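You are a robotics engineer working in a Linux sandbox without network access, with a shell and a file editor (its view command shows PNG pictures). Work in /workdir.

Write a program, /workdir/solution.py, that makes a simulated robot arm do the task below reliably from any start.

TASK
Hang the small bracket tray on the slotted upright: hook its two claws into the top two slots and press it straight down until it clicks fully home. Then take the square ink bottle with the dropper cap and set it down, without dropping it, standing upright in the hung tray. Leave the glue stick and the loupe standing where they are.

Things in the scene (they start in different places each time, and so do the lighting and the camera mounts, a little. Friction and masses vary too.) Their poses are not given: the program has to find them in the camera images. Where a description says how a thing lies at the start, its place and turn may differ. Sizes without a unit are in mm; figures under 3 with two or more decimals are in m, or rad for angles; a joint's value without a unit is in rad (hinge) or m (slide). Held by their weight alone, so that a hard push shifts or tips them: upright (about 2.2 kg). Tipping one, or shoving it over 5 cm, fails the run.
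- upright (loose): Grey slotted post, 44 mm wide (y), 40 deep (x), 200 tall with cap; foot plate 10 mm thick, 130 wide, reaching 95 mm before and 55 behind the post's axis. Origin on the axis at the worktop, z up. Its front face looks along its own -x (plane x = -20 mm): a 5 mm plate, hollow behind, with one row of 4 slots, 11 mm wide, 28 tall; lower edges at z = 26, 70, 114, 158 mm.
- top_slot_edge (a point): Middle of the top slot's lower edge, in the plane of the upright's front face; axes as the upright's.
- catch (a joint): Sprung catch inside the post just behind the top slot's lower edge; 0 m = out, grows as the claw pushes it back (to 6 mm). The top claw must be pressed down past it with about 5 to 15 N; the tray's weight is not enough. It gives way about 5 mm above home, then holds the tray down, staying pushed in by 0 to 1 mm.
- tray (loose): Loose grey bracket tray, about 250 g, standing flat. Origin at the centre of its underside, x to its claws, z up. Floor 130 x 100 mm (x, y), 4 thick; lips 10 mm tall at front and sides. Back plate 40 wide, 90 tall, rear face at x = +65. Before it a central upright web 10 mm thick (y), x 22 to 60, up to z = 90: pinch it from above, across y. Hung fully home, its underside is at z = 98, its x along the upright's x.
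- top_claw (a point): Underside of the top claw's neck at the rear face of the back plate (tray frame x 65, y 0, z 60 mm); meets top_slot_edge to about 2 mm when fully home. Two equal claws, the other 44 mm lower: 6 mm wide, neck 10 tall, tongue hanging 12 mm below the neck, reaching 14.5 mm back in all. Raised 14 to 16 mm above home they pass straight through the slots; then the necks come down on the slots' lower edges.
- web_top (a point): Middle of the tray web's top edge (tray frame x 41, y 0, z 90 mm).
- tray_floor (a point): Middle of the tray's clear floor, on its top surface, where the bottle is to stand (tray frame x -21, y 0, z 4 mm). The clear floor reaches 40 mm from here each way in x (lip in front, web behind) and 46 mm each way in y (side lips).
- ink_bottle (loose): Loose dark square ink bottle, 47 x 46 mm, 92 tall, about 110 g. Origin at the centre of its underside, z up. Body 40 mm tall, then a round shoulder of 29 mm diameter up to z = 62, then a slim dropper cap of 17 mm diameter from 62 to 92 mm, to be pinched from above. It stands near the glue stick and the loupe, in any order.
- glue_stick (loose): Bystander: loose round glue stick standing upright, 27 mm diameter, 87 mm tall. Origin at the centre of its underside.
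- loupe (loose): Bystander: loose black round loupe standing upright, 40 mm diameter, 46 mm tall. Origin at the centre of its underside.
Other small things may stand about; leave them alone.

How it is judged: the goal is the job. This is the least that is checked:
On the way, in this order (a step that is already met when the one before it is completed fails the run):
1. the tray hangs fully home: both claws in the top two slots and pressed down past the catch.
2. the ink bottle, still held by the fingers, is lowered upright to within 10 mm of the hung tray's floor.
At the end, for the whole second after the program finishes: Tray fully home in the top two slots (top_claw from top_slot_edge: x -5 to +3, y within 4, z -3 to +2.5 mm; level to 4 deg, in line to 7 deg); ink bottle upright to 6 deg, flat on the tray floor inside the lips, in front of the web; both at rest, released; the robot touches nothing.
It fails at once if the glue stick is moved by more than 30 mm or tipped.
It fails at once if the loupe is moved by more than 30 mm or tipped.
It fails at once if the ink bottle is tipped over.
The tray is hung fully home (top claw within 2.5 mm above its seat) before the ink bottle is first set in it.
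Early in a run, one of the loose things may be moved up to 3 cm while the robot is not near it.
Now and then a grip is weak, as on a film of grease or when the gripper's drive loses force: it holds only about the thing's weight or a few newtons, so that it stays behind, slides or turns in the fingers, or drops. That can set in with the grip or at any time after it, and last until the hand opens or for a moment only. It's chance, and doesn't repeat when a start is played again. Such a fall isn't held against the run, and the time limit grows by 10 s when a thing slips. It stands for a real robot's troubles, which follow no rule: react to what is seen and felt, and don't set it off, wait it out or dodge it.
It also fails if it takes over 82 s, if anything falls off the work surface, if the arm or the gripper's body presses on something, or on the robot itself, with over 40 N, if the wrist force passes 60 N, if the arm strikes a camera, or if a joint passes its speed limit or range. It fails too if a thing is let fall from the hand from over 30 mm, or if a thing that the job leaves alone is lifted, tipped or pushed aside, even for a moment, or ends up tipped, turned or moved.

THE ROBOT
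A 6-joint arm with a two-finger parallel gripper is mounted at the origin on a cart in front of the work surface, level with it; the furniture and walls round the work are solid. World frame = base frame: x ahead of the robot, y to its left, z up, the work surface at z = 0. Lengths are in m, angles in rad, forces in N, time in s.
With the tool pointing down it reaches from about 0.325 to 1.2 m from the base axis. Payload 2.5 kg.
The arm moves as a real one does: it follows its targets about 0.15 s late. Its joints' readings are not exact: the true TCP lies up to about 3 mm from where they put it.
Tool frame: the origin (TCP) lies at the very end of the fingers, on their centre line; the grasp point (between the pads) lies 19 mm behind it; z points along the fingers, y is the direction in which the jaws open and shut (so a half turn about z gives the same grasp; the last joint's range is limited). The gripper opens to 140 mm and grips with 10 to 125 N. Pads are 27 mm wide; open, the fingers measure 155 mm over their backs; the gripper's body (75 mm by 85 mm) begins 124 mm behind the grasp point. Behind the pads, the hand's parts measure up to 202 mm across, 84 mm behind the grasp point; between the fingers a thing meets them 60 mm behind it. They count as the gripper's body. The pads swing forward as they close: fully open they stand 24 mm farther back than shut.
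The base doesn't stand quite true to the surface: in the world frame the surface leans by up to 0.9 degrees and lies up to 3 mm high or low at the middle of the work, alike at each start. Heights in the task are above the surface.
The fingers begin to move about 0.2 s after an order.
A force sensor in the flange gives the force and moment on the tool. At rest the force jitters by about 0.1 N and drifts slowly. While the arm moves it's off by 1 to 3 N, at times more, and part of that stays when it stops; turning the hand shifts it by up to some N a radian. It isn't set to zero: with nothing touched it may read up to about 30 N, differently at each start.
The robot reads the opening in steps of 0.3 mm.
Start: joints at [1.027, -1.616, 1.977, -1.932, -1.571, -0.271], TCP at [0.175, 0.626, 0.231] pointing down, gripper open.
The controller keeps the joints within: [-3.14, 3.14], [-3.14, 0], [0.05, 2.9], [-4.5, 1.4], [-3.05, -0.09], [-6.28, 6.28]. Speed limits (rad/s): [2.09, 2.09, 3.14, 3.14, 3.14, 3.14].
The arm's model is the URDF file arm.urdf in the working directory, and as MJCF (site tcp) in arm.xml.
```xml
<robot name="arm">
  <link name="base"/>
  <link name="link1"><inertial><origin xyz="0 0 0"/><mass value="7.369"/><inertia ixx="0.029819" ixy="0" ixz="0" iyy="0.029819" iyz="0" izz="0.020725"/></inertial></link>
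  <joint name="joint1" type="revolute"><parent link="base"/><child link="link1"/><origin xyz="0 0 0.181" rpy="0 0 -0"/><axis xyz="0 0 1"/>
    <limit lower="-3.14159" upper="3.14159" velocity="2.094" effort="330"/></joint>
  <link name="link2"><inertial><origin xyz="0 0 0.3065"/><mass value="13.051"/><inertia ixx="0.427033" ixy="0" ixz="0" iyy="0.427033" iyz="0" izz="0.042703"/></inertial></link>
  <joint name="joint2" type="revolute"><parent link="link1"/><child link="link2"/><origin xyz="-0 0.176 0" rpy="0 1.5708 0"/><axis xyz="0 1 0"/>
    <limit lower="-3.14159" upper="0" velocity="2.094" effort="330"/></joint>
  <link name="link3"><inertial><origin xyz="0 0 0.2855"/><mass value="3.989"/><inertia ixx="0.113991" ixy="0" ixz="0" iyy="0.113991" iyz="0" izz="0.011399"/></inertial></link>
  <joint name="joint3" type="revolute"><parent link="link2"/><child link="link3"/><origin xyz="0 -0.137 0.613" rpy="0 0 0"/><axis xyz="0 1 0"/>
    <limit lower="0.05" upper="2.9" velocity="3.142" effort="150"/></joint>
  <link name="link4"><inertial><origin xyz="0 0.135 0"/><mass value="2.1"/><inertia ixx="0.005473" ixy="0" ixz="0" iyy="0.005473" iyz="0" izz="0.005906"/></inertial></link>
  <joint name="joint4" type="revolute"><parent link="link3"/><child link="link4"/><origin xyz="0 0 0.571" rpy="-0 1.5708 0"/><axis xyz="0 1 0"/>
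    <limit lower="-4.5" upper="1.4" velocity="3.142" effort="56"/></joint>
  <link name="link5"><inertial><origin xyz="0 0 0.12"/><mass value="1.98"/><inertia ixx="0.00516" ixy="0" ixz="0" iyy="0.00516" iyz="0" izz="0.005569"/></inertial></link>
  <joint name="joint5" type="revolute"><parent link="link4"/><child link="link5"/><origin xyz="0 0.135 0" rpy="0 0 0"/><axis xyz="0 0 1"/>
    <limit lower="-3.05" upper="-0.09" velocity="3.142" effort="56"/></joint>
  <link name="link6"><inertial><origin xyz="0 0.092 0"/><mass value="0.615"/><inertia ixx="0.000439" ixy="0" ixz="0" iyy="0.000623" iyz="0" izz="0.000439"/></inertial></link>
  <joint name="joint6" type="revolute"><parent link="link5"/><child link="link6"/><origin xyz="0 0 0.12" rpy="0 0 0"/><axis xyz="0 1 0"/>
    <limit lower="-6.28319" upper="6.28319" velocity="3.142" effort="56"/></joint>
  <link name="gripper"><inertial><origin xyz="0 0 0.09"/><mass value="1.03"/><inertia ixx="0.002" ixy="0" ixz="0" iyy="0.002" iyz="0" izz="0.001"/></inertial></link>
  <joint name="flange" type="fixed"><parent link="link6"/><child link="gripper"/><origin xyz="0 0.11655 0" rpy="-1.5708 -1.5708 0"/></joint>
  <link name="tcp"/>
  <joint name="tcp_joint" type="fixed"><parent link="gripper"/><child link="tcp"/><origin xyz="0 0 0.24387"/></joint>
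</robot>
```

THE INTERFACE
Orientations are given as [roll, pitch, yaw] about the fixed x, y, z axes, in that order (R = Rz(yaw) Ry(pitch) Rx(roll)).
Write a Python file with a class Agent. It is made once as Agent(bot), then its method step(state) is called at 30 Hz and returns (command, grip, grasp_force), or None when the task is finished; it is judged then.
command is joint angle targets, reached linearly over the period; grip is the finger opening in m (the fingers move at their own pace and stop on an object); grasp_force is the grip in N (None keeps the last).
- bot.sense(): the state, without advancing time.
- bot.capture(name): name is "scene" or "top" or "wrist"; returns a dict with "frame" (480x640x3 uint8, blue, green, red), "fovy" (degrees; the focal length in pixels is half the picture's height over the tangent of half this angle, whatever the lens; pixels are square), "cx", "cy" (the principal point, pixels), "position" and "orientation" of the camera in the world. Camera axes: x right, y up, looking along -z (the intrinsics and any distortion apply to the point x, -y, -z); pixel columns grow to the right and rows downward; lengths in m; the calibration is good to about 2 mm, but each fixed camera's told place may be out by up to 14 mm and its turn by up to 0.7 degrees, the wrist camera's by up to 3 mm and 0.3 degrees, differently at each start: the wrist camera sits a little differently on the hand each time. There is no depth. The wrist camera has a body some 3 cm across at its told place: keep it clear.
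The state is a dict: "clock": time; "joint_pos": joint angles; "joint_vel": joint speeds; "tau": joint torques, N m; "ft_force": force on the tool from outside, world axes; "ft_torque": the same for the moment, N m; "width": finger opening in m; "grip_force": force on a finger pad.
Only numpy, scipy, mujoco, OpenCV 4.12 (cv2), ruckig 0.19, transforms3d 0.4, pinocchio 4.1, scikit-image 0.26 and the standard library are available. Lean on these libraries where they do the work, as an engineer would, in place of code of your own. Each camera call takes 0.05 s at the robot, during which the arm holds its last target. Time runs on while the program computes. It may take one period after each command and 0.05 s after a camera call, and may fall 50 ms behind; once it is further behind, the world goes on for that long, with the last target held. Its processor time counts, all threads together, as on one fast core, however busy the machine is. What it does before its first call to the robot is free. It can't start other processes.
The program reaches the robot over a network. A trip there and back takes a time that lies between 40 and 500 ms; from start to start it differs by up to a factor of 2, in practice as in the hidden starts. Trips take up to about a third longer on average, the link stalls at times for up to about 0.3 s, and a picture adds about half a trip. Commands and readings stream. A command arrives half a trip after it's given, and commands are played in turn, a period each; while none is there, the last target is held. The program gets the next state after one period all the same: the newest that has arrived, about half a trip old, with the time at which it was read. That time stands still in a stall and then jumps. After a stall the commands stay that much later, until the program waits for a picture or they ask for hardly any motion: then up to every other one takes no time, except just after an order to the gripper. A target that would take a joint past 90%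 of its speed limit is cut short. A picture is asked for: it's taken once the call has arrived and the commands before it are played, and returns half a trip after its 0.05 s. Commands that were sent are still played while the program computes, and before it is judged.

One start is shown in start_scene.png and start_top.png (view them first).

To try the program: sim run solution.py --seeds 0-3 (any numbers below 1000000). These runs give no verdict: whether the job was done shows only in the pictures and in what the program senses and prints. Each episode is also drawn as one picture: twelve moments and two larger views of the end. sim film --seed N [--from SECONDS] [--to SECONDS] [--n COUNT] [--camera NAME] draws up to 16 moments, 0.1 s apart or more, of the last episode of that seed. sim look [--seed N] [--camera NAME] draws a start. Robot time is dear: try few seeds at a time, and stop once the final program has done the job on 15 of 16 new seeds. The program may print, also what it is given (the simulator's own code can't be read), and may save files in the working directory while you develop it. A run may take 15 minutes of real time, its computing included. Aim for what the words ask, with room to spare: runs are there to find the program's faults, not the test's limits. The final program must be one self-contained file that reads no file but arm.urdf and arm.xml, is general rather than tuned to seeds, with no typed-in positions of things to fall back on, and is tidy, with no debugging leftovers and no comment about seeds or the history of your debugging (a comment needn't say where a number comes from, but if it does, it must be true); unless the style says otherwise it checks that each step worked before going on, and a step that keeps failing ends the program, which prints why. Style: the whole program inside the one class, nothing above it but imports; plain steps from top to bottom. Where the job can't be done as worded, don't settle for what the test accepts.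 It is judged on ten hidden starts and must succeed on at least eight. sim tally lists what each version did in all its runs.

```bash
cd /workdir; ls -la; cat arm.xml; sim --help; nproc
```

View /workdir/start_scene.png

View /workdir/start_top.png

```text
total 980
drwxr-xr-x  3 agent agent   4096 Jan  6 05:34 .
drwxr-xr-x 23 root  root    4096 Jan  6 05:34 ..
-rw-r--r--  1 agent agent   2862 Jan  1  1970 arm.urdf
-rw-r--r--  1 agent agent   1916 Jan  1  1970 arm.xml
drwxr-xr-x  2 agent agent   4096 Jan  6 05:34 pics
-rw-r--r--  1 agent agent 478599 Jan  1  1970 start_scene.png
-rw-r--r--  1 agent agent 501900 Jan  1  1970 start_top.png
<mujoco model="arm">
  <compiler angle="radian" eulerseq="XYZ"/>
  <worldbody>
    <body name="link1" pos="0 0 0.181" euler="0 0 -0">
      <joint name="joint1" axis="0 0 1" range="-3.14159 3.14159" armature="7.39"/>
      <inertial pos="0 0 0" mass="7.369" fullinertia="0.029819 0.029819 0.020725 0 0 0"/>
      <body name="link2" pos="-0 0.176 0" euler="0 1.5708 0">
        <joint name="joint2" axis="0 1 0" range="-3.14159 0" armature="7.4"/>
        <inertial pos="0 0 0.3065" mass="13.051" fullinertia="0.427033 0.427033 0.042703 0 0 0"/>
        <body name="link3" pos="0 -0.137 0.613" euler="0 0 0">
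          <joint name="joint3" axis="0 1 0" range="0.05 2.9" armature="2.78"/>
          <inertial pos="0 0 0.2855" mass="3.989" fullinertia="0.113991 0.113991 0.011399 0 0 0"/>
          <body name="link4" pos="0 0 0.571" euler="-0 1.5708 0">
            <joint name="joint4" axis="0 1 0" range="-4.5 1.4" armature="0.849"/>
            <inertial pos="0 0.135 0" mass="2.1" fullinertia="0.005473 0.005473 0.005906 0 0 0"/>
            <body name="link5" pos="0 0.135 0" euler="0 0 0">
              <joint name="joint5" axis="0 0 1" range="-3.05 -0.09" armature="0.84"/>
              <inertial pos="0 0 0.12" mass="1.98" fullinertia="0.00516 0.00516 0.005569 0 0 0"/>
              <body name="link6" pos="0 0 0.12" euler="0 0 0">
                <joint name="joint6" axis="0 1 0" range="-6.28319 6.28319" armature="0.833"/>
                <inertial pos="0 0.092 0" mass="0.615" fullinertia="0.000439 0.000623 0.000439 0 0 0"/>
                <body name="gripper" pos="0 0.11655 0" euler="-1.5708 -1.5708 0">
                  <inertial pos="0 0 0.090" mass="1.03" diaginertia="0.002 0.002 0.001"/>
                  <site name="tcp" pos="0 0 0.24387"/>
                </body>
              </body>
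            </body>
          </body>
        </body>
      </body>
    </body>
  </worldbody>
</mujoco>usage: sim [-h] {run,look,film,tally} ...

positional arguments:
  {run,look,film,tally}

options:
  -h, --help            show this help message and exit
4
```

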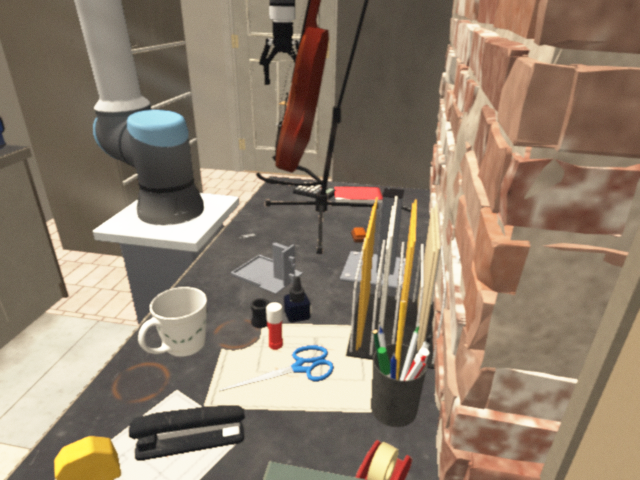

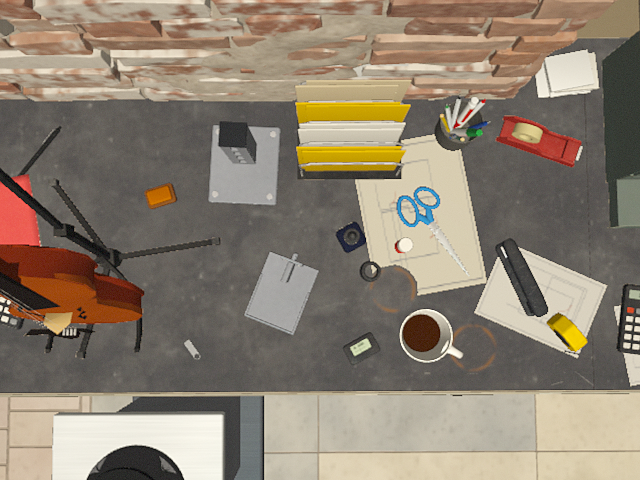

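```bash
cd /workdir; sim run --help; sim look --help; sim film --help; for s in 0 1 2 3 4 5; do sim look --seed $s --camera top; done; sim look --seed 1; sim look --seed 1 --camera wrist; ls pics
```

```text
usage: sim run [-h] [--seeds SEEDS] [--film] program

positional arguments:
  program

options:
  -h, --help     show this help message and exit
  --seeds SEEDS
  --film
usage: sim look [-h] [--seed SEED] [--camera CAMERA]

options:
  -h, --help       show this help message and exit
  --seed SEED
  --camera CAMERA
usage: sim film [-h] [--seed SEED] [--from START] [--to STOP] [--n N]
                [--camera CAMERA]

options:
  -h, --help       show this help message and exit
  --seed SEED
  --from START
  --to STOP
  --n N
  --camera CAMERA
picture: /workdir/pics/look_1.png
picture: /workdir/pics/look_2.png
picture: /workdir/pics/look_3.png
picture: /workdir/pics/look_4.png
picture: /workdir/pics/look_5.png
picture: /workdir/pics/look_6.png
picture: /workdir/pics/look_7.png
picture: /workdir/pics/look_8.png
look_1.png
look_2.png
look_3.png
look_4.png
look_5.png
look_6.png
look_7.png
look_8.png
```

```bash
cd /workdir; python3 -c "
import cv2,numpy as np
I=[cv2.imread(f'pics/look_{i}.png') for i in range(1,9)]
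print([i.shape for i in I])
cv2.imwrite('m.png',np.vstack([np.hstack(I[i:i+2]) for i in (0,2,4,6)]))"
```

View /workdir/m.png

```text
[(480, 640, 3), (480, 640, 3), (480, 640, 3), (480, 640, 3), (480, 640, 3), (480, 640, 3), (480, 640, 3), (480, 640, 3)]
```

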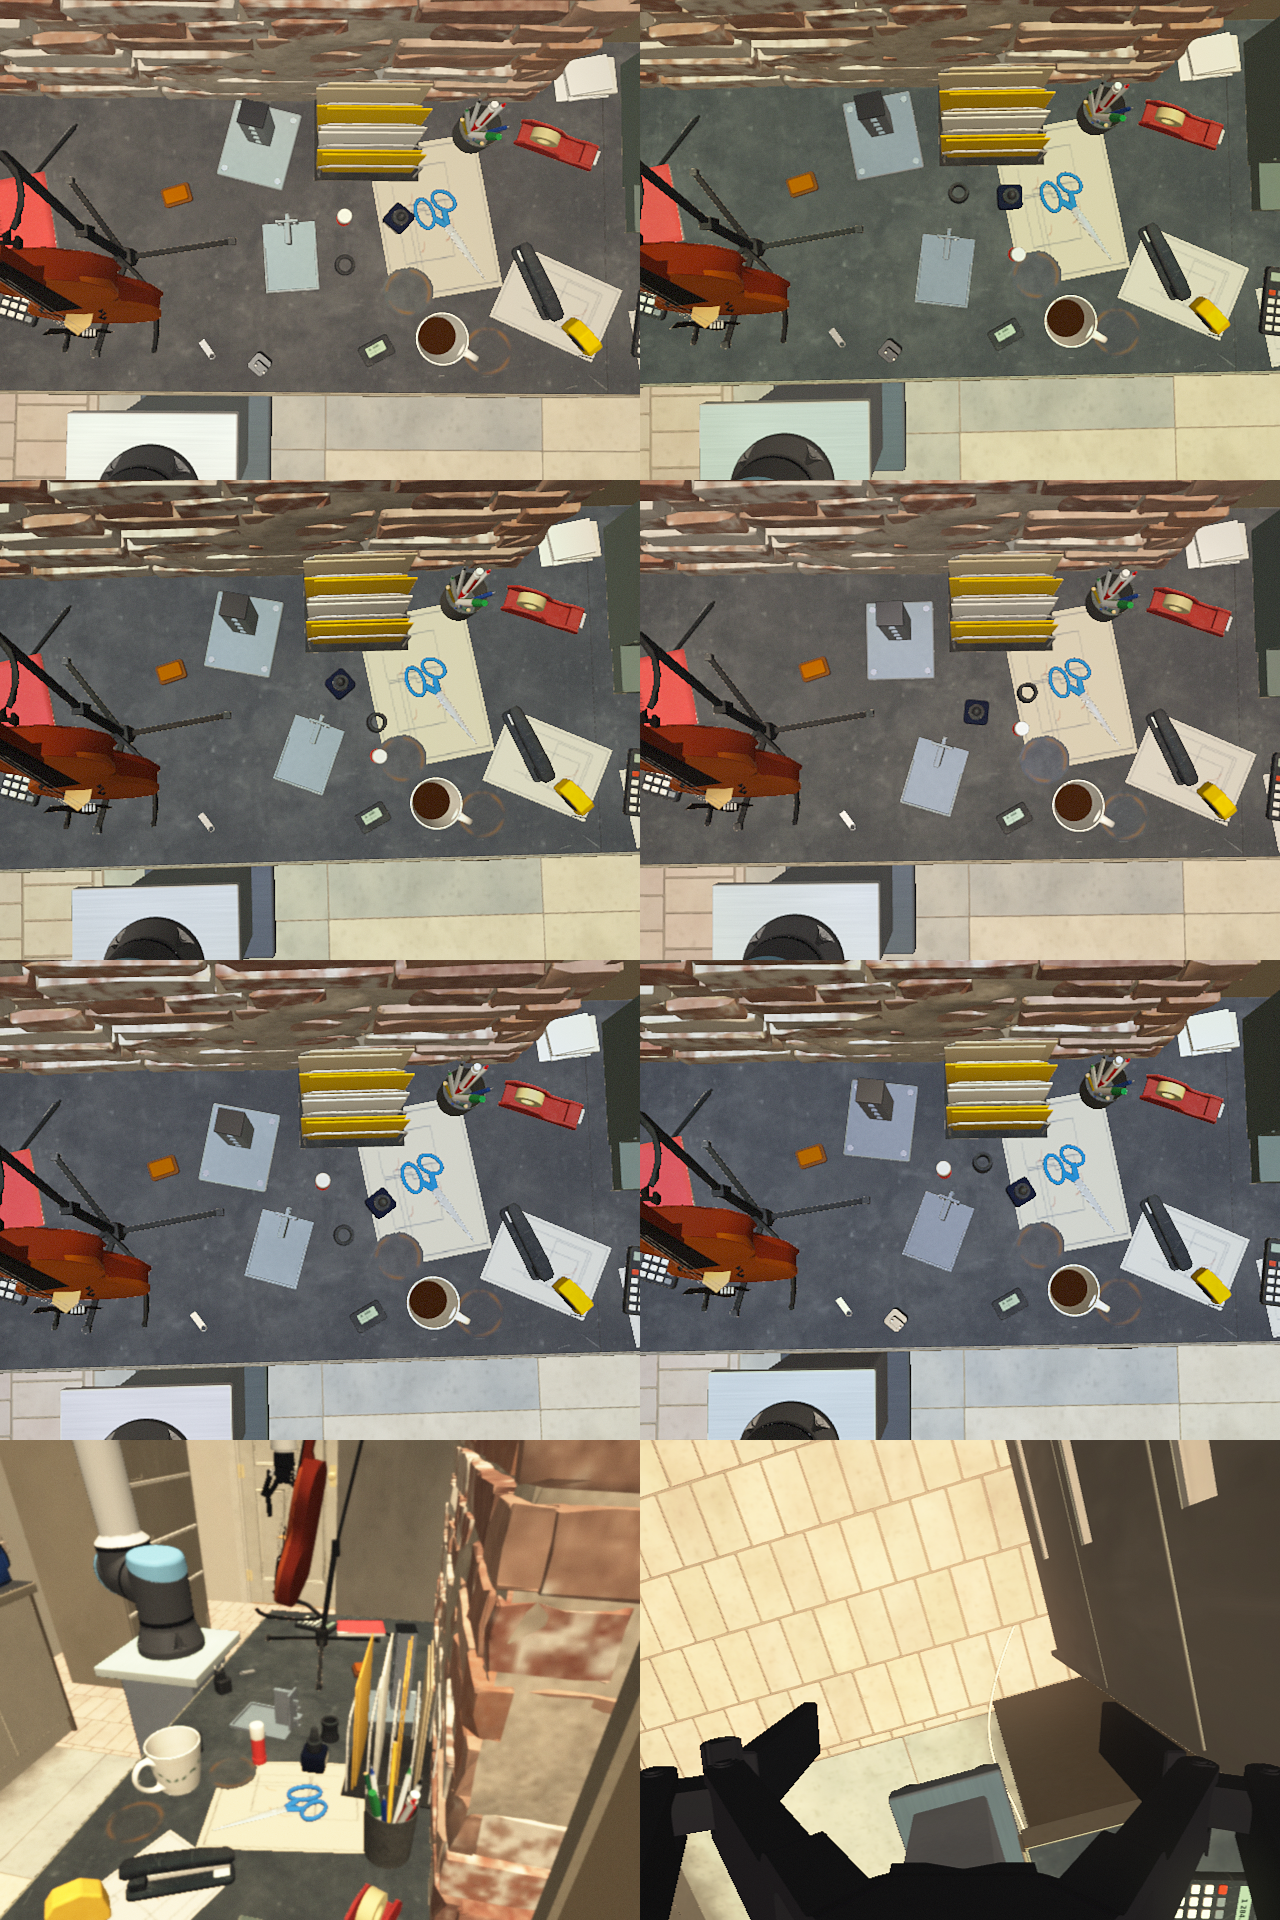

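```bash
cd /workdir; mkdir -p d; cat > p0.py <<'E'
import numpy as np, pickle, time, os
class Agent:
    def __init__(s,bot):
        s.bot=bot; s.n=0
    def step(s,st):
        s.n+=1
        if s.n==1:
            print(st, os.getcwd())
            o={}
            for c in ('top','scene','wrist'):
                o[c]=s.bot.capture(c); print(c,{k:v for k,v in o[c].items() if k!='frame'}, s.bot.sense()['clock'])
            o['st']=st
            pickle.dump(o,open('d/p0_%d.pkl'%(time.time()*10%1e6),'wb'))
        if s.n>10: return None
        print(st['clock'],st['ft_force'])
        return st['joint_pos'],0.14,None
E
sim run p0.py --seeds 0-1; ls d pics
```

```text
seed 0: ran (2.51 s)
  peaks (forces smoothed over 0.04 s; joint_speed as a share of its limit): {'wrist_N': 0.03, 'joint_speed': 0.0}
  printed:
    {'clock': 0.0, 'joint_pos': array([ 1.0269839 , -1.61630875,  1.9774306 , -1.931894  , -1.57079974,
           -0.27104174]), 'joint_vel': array([ 0.00061946, -0.00059716, -0.00114165, -0.00115971, -0.00129615,
            0.00024446]), 'tau': array([ 8.32007162e-03, -3.99814381e+01, -4.47437443e+01, -4.27361284e+00,
            1.06495545e-02,  3.16919266e-03]), 'ft_force': array([  6.59335359,  12.39796814, -20.74908809]), 'ft_torque': array([ 0.3181256 , -0.39674366, -0.13547588]), 'grip_force': 0.0, 'width': 0.14014400000000002} /workdir
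    top {'fovy': 35.507198087613055, 'cx': 322.9145213379877, 'cy': 222.80129825268688, 'position': array([ 0.42658115, -0.3066277 ,  1.42774636]), 'orientation': array([ 0.06240272, -0.00758589, -1.57380275])} 0.1917
    scene {'fovy': 56.05900463334213, 'cx': 319.9128414787468, 'cy': 247.60954699192513, 'position': array([ 0.66800261, -1.10555419,  0.56476883]), 'orientation': array([1.05745121, 0.02809838, 0.23016847])} 0.4583
    wrist {'fovy': 59.58399553258527, 'cx': 317.0569265283523, 'cy': 234.58677706956246, 'position': array([0.1900741 , 0.69085962, 0.45487959]), 'orientation': array([-0.20206471, -0.00063399, -0.27259011])} 0.725
    0.0 [  6.59335359  12.39796814 -20.74908809]
    0.7667 [  6.48645541  12.2375501  -20.87654217]
    0.7917 [  6.72524248  12.48633873 -20.79282782]
    0.8333 [  6.62455702  12.26988379 -20.54493088]
    0.8583 [  6.59718082  12.00577584 -20.59703251]
    0.9 [  6.64628934  12.39621511 -20.55331989]
    0.9333 [  6.59022277  12.51988074 -21.12520221]
    0.9667 [  6.55590334  12.01269036 -20.65455233]
    1.0 [  6.71925505  12.34813924 -20.93992861]
    1.0333 [  6.75498071  12.41690752 -20.69757711]
seed 1: ran (2.46 s)
  peaks (forces smoothed over 0.04 s; joint_speed as a share of its limit): {'wrist_N': 0.03, 'joint_speed': 0.0}
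  printed:
    {'clock': 0.0, 'joint_pos': array([ 1.02700334, -1.61629093,  1.97740348, -1.93191335, -1.57079424,
           -0.2709903 ]), 'joint_vel': array([-0.00039093,  0.0001151 , -0.00092615, -0.00061241,  0.00151547,
            0.00151935]), 'tau': array([ 1.00586512e-02, -3.99919513e+01, -4.47397763e+01, -4.27242221e+00,
            1.95089690e-02,  7.42823709e-03]), 'ft_force': array([  1.77043702, -12.01502924,  -5.35571273]), 'ft_torque': array([-0.13251949,  0.04233069, -0.1315306 ]), 'grip_force': 0.0, 'width': 0.14014400000000002} /workdir
    top {'fovy': 35.507198087613055, 'cx': 322.9145213379877, 'cy': 222.80129825268688, 'position': array([ 0.41647452, -0.31437103,  1.41695178]), 'orientation': array([ 0.03864188, -0.00723685, -1.58982015])} 0.1917
    scene {'fovy': 56.05900463334213, 'cx': 319.9128414787468, 'cy': 247.60954699192513, 'position': array([ 0.68763994, -1.08486649,  0.55965789]), 'orientation': array([ 1.04231468, -0.0016209 ,  0.21816626])} 0.4333
    wrist {'fovy': 59.58399553258527, 'cx': 317.0569265283523, 'cy': 234.58677706956246, 'position': array([0.19007344, 0.69085981, 0.45487968]), 'orientation': array([-0.20206484, -0.00063383, -0.27258999])} 0.6833
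    0.0 [  1.77043702 -12.01502924  -5.35571273]
    0.7167 [  1.65424216 -12.04604731  -5.21558811]
    0.75 [  1.70230424 -11.59259238  -5.56272369]
    0.7833 [  1.68646255 -11.93986324  -5.28891245]
    0.8167 [  1.59168222 -11.75489404  -5.46392959]
    0.85 [  1.65738381 -11.92882529  -5.10824247]
    0.8833 [  1.68533577 -11.83814412  -5.57815669]
    0.9167 [  1.78498541 -12.19215224  -5.27543029]
    0.95 [  1.7918865  -12.10210474  -5.42070311]
    0.9833 [  1.54519039 -11.81565213  -5.39685106]
seed 0 drawn, picture: /workdir/pics/film_2_0.png
seed 1 drawn, picture: /workdir/pics/film_2_1.png
2 run
d:
p0_137171.pkl
p0_137178.pkl

pics:
film_2_0.png
film_2_1.png
look_1.png
look_2.png
look_3.png
look_4.png
look_5.png
look_6.png
look_7.png
look_8.png
```

View /workdir/pics/film_2_0.png

```bash
cd /workdir; python3 -c "
import cv2,numpy as np,pickle,glob
o=pickle.load(open(sorted(glob.glob('d/p0*'))[0],'rb'))
print(o['top'].keys(),o['wrist'].keys())
a=cv2.resize(o['top']['frame'][80:400,:480],None,fx=3,fy=3,interpolation=cv2.INTER_CUBIC)
b=cv2.resize(o['scene']['frame'][:360,60:540],None,fx=3,fy=3,interpolation=cv2.INTER_CUBIC)
cv2.imwrite('m.png',np.vstack([a,b]))"
```

View /workdir/m.png

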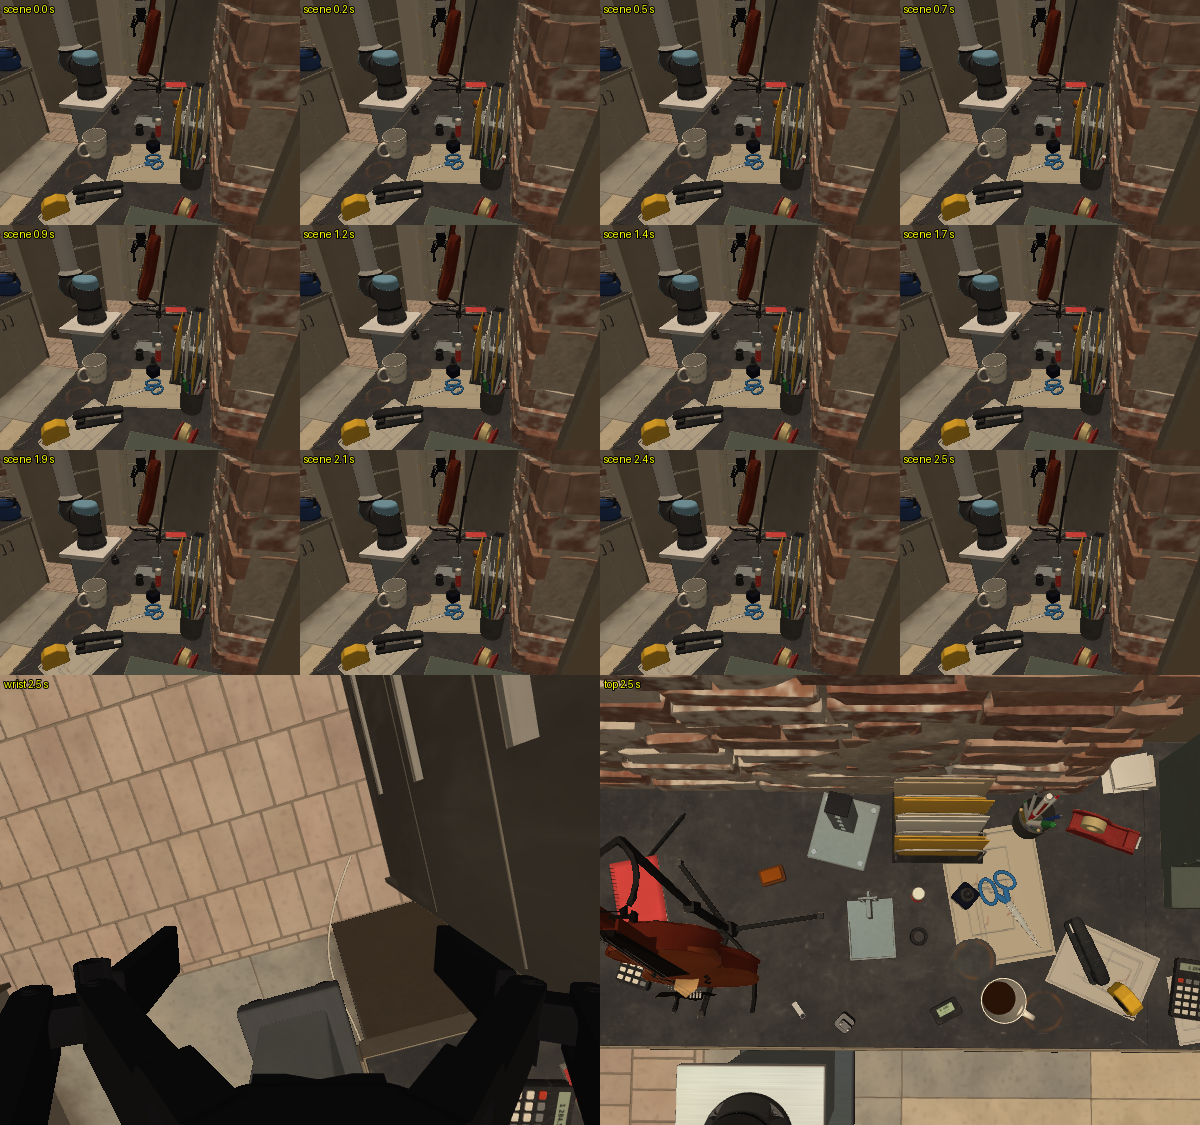

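```text
dict_keys(['frame', 'fovy', 'cx', 'cy', 'position', 'orientation']) dict_keys(['frame', 'fovy', 'cx', 'cy', 'position', 'orientation'])
```

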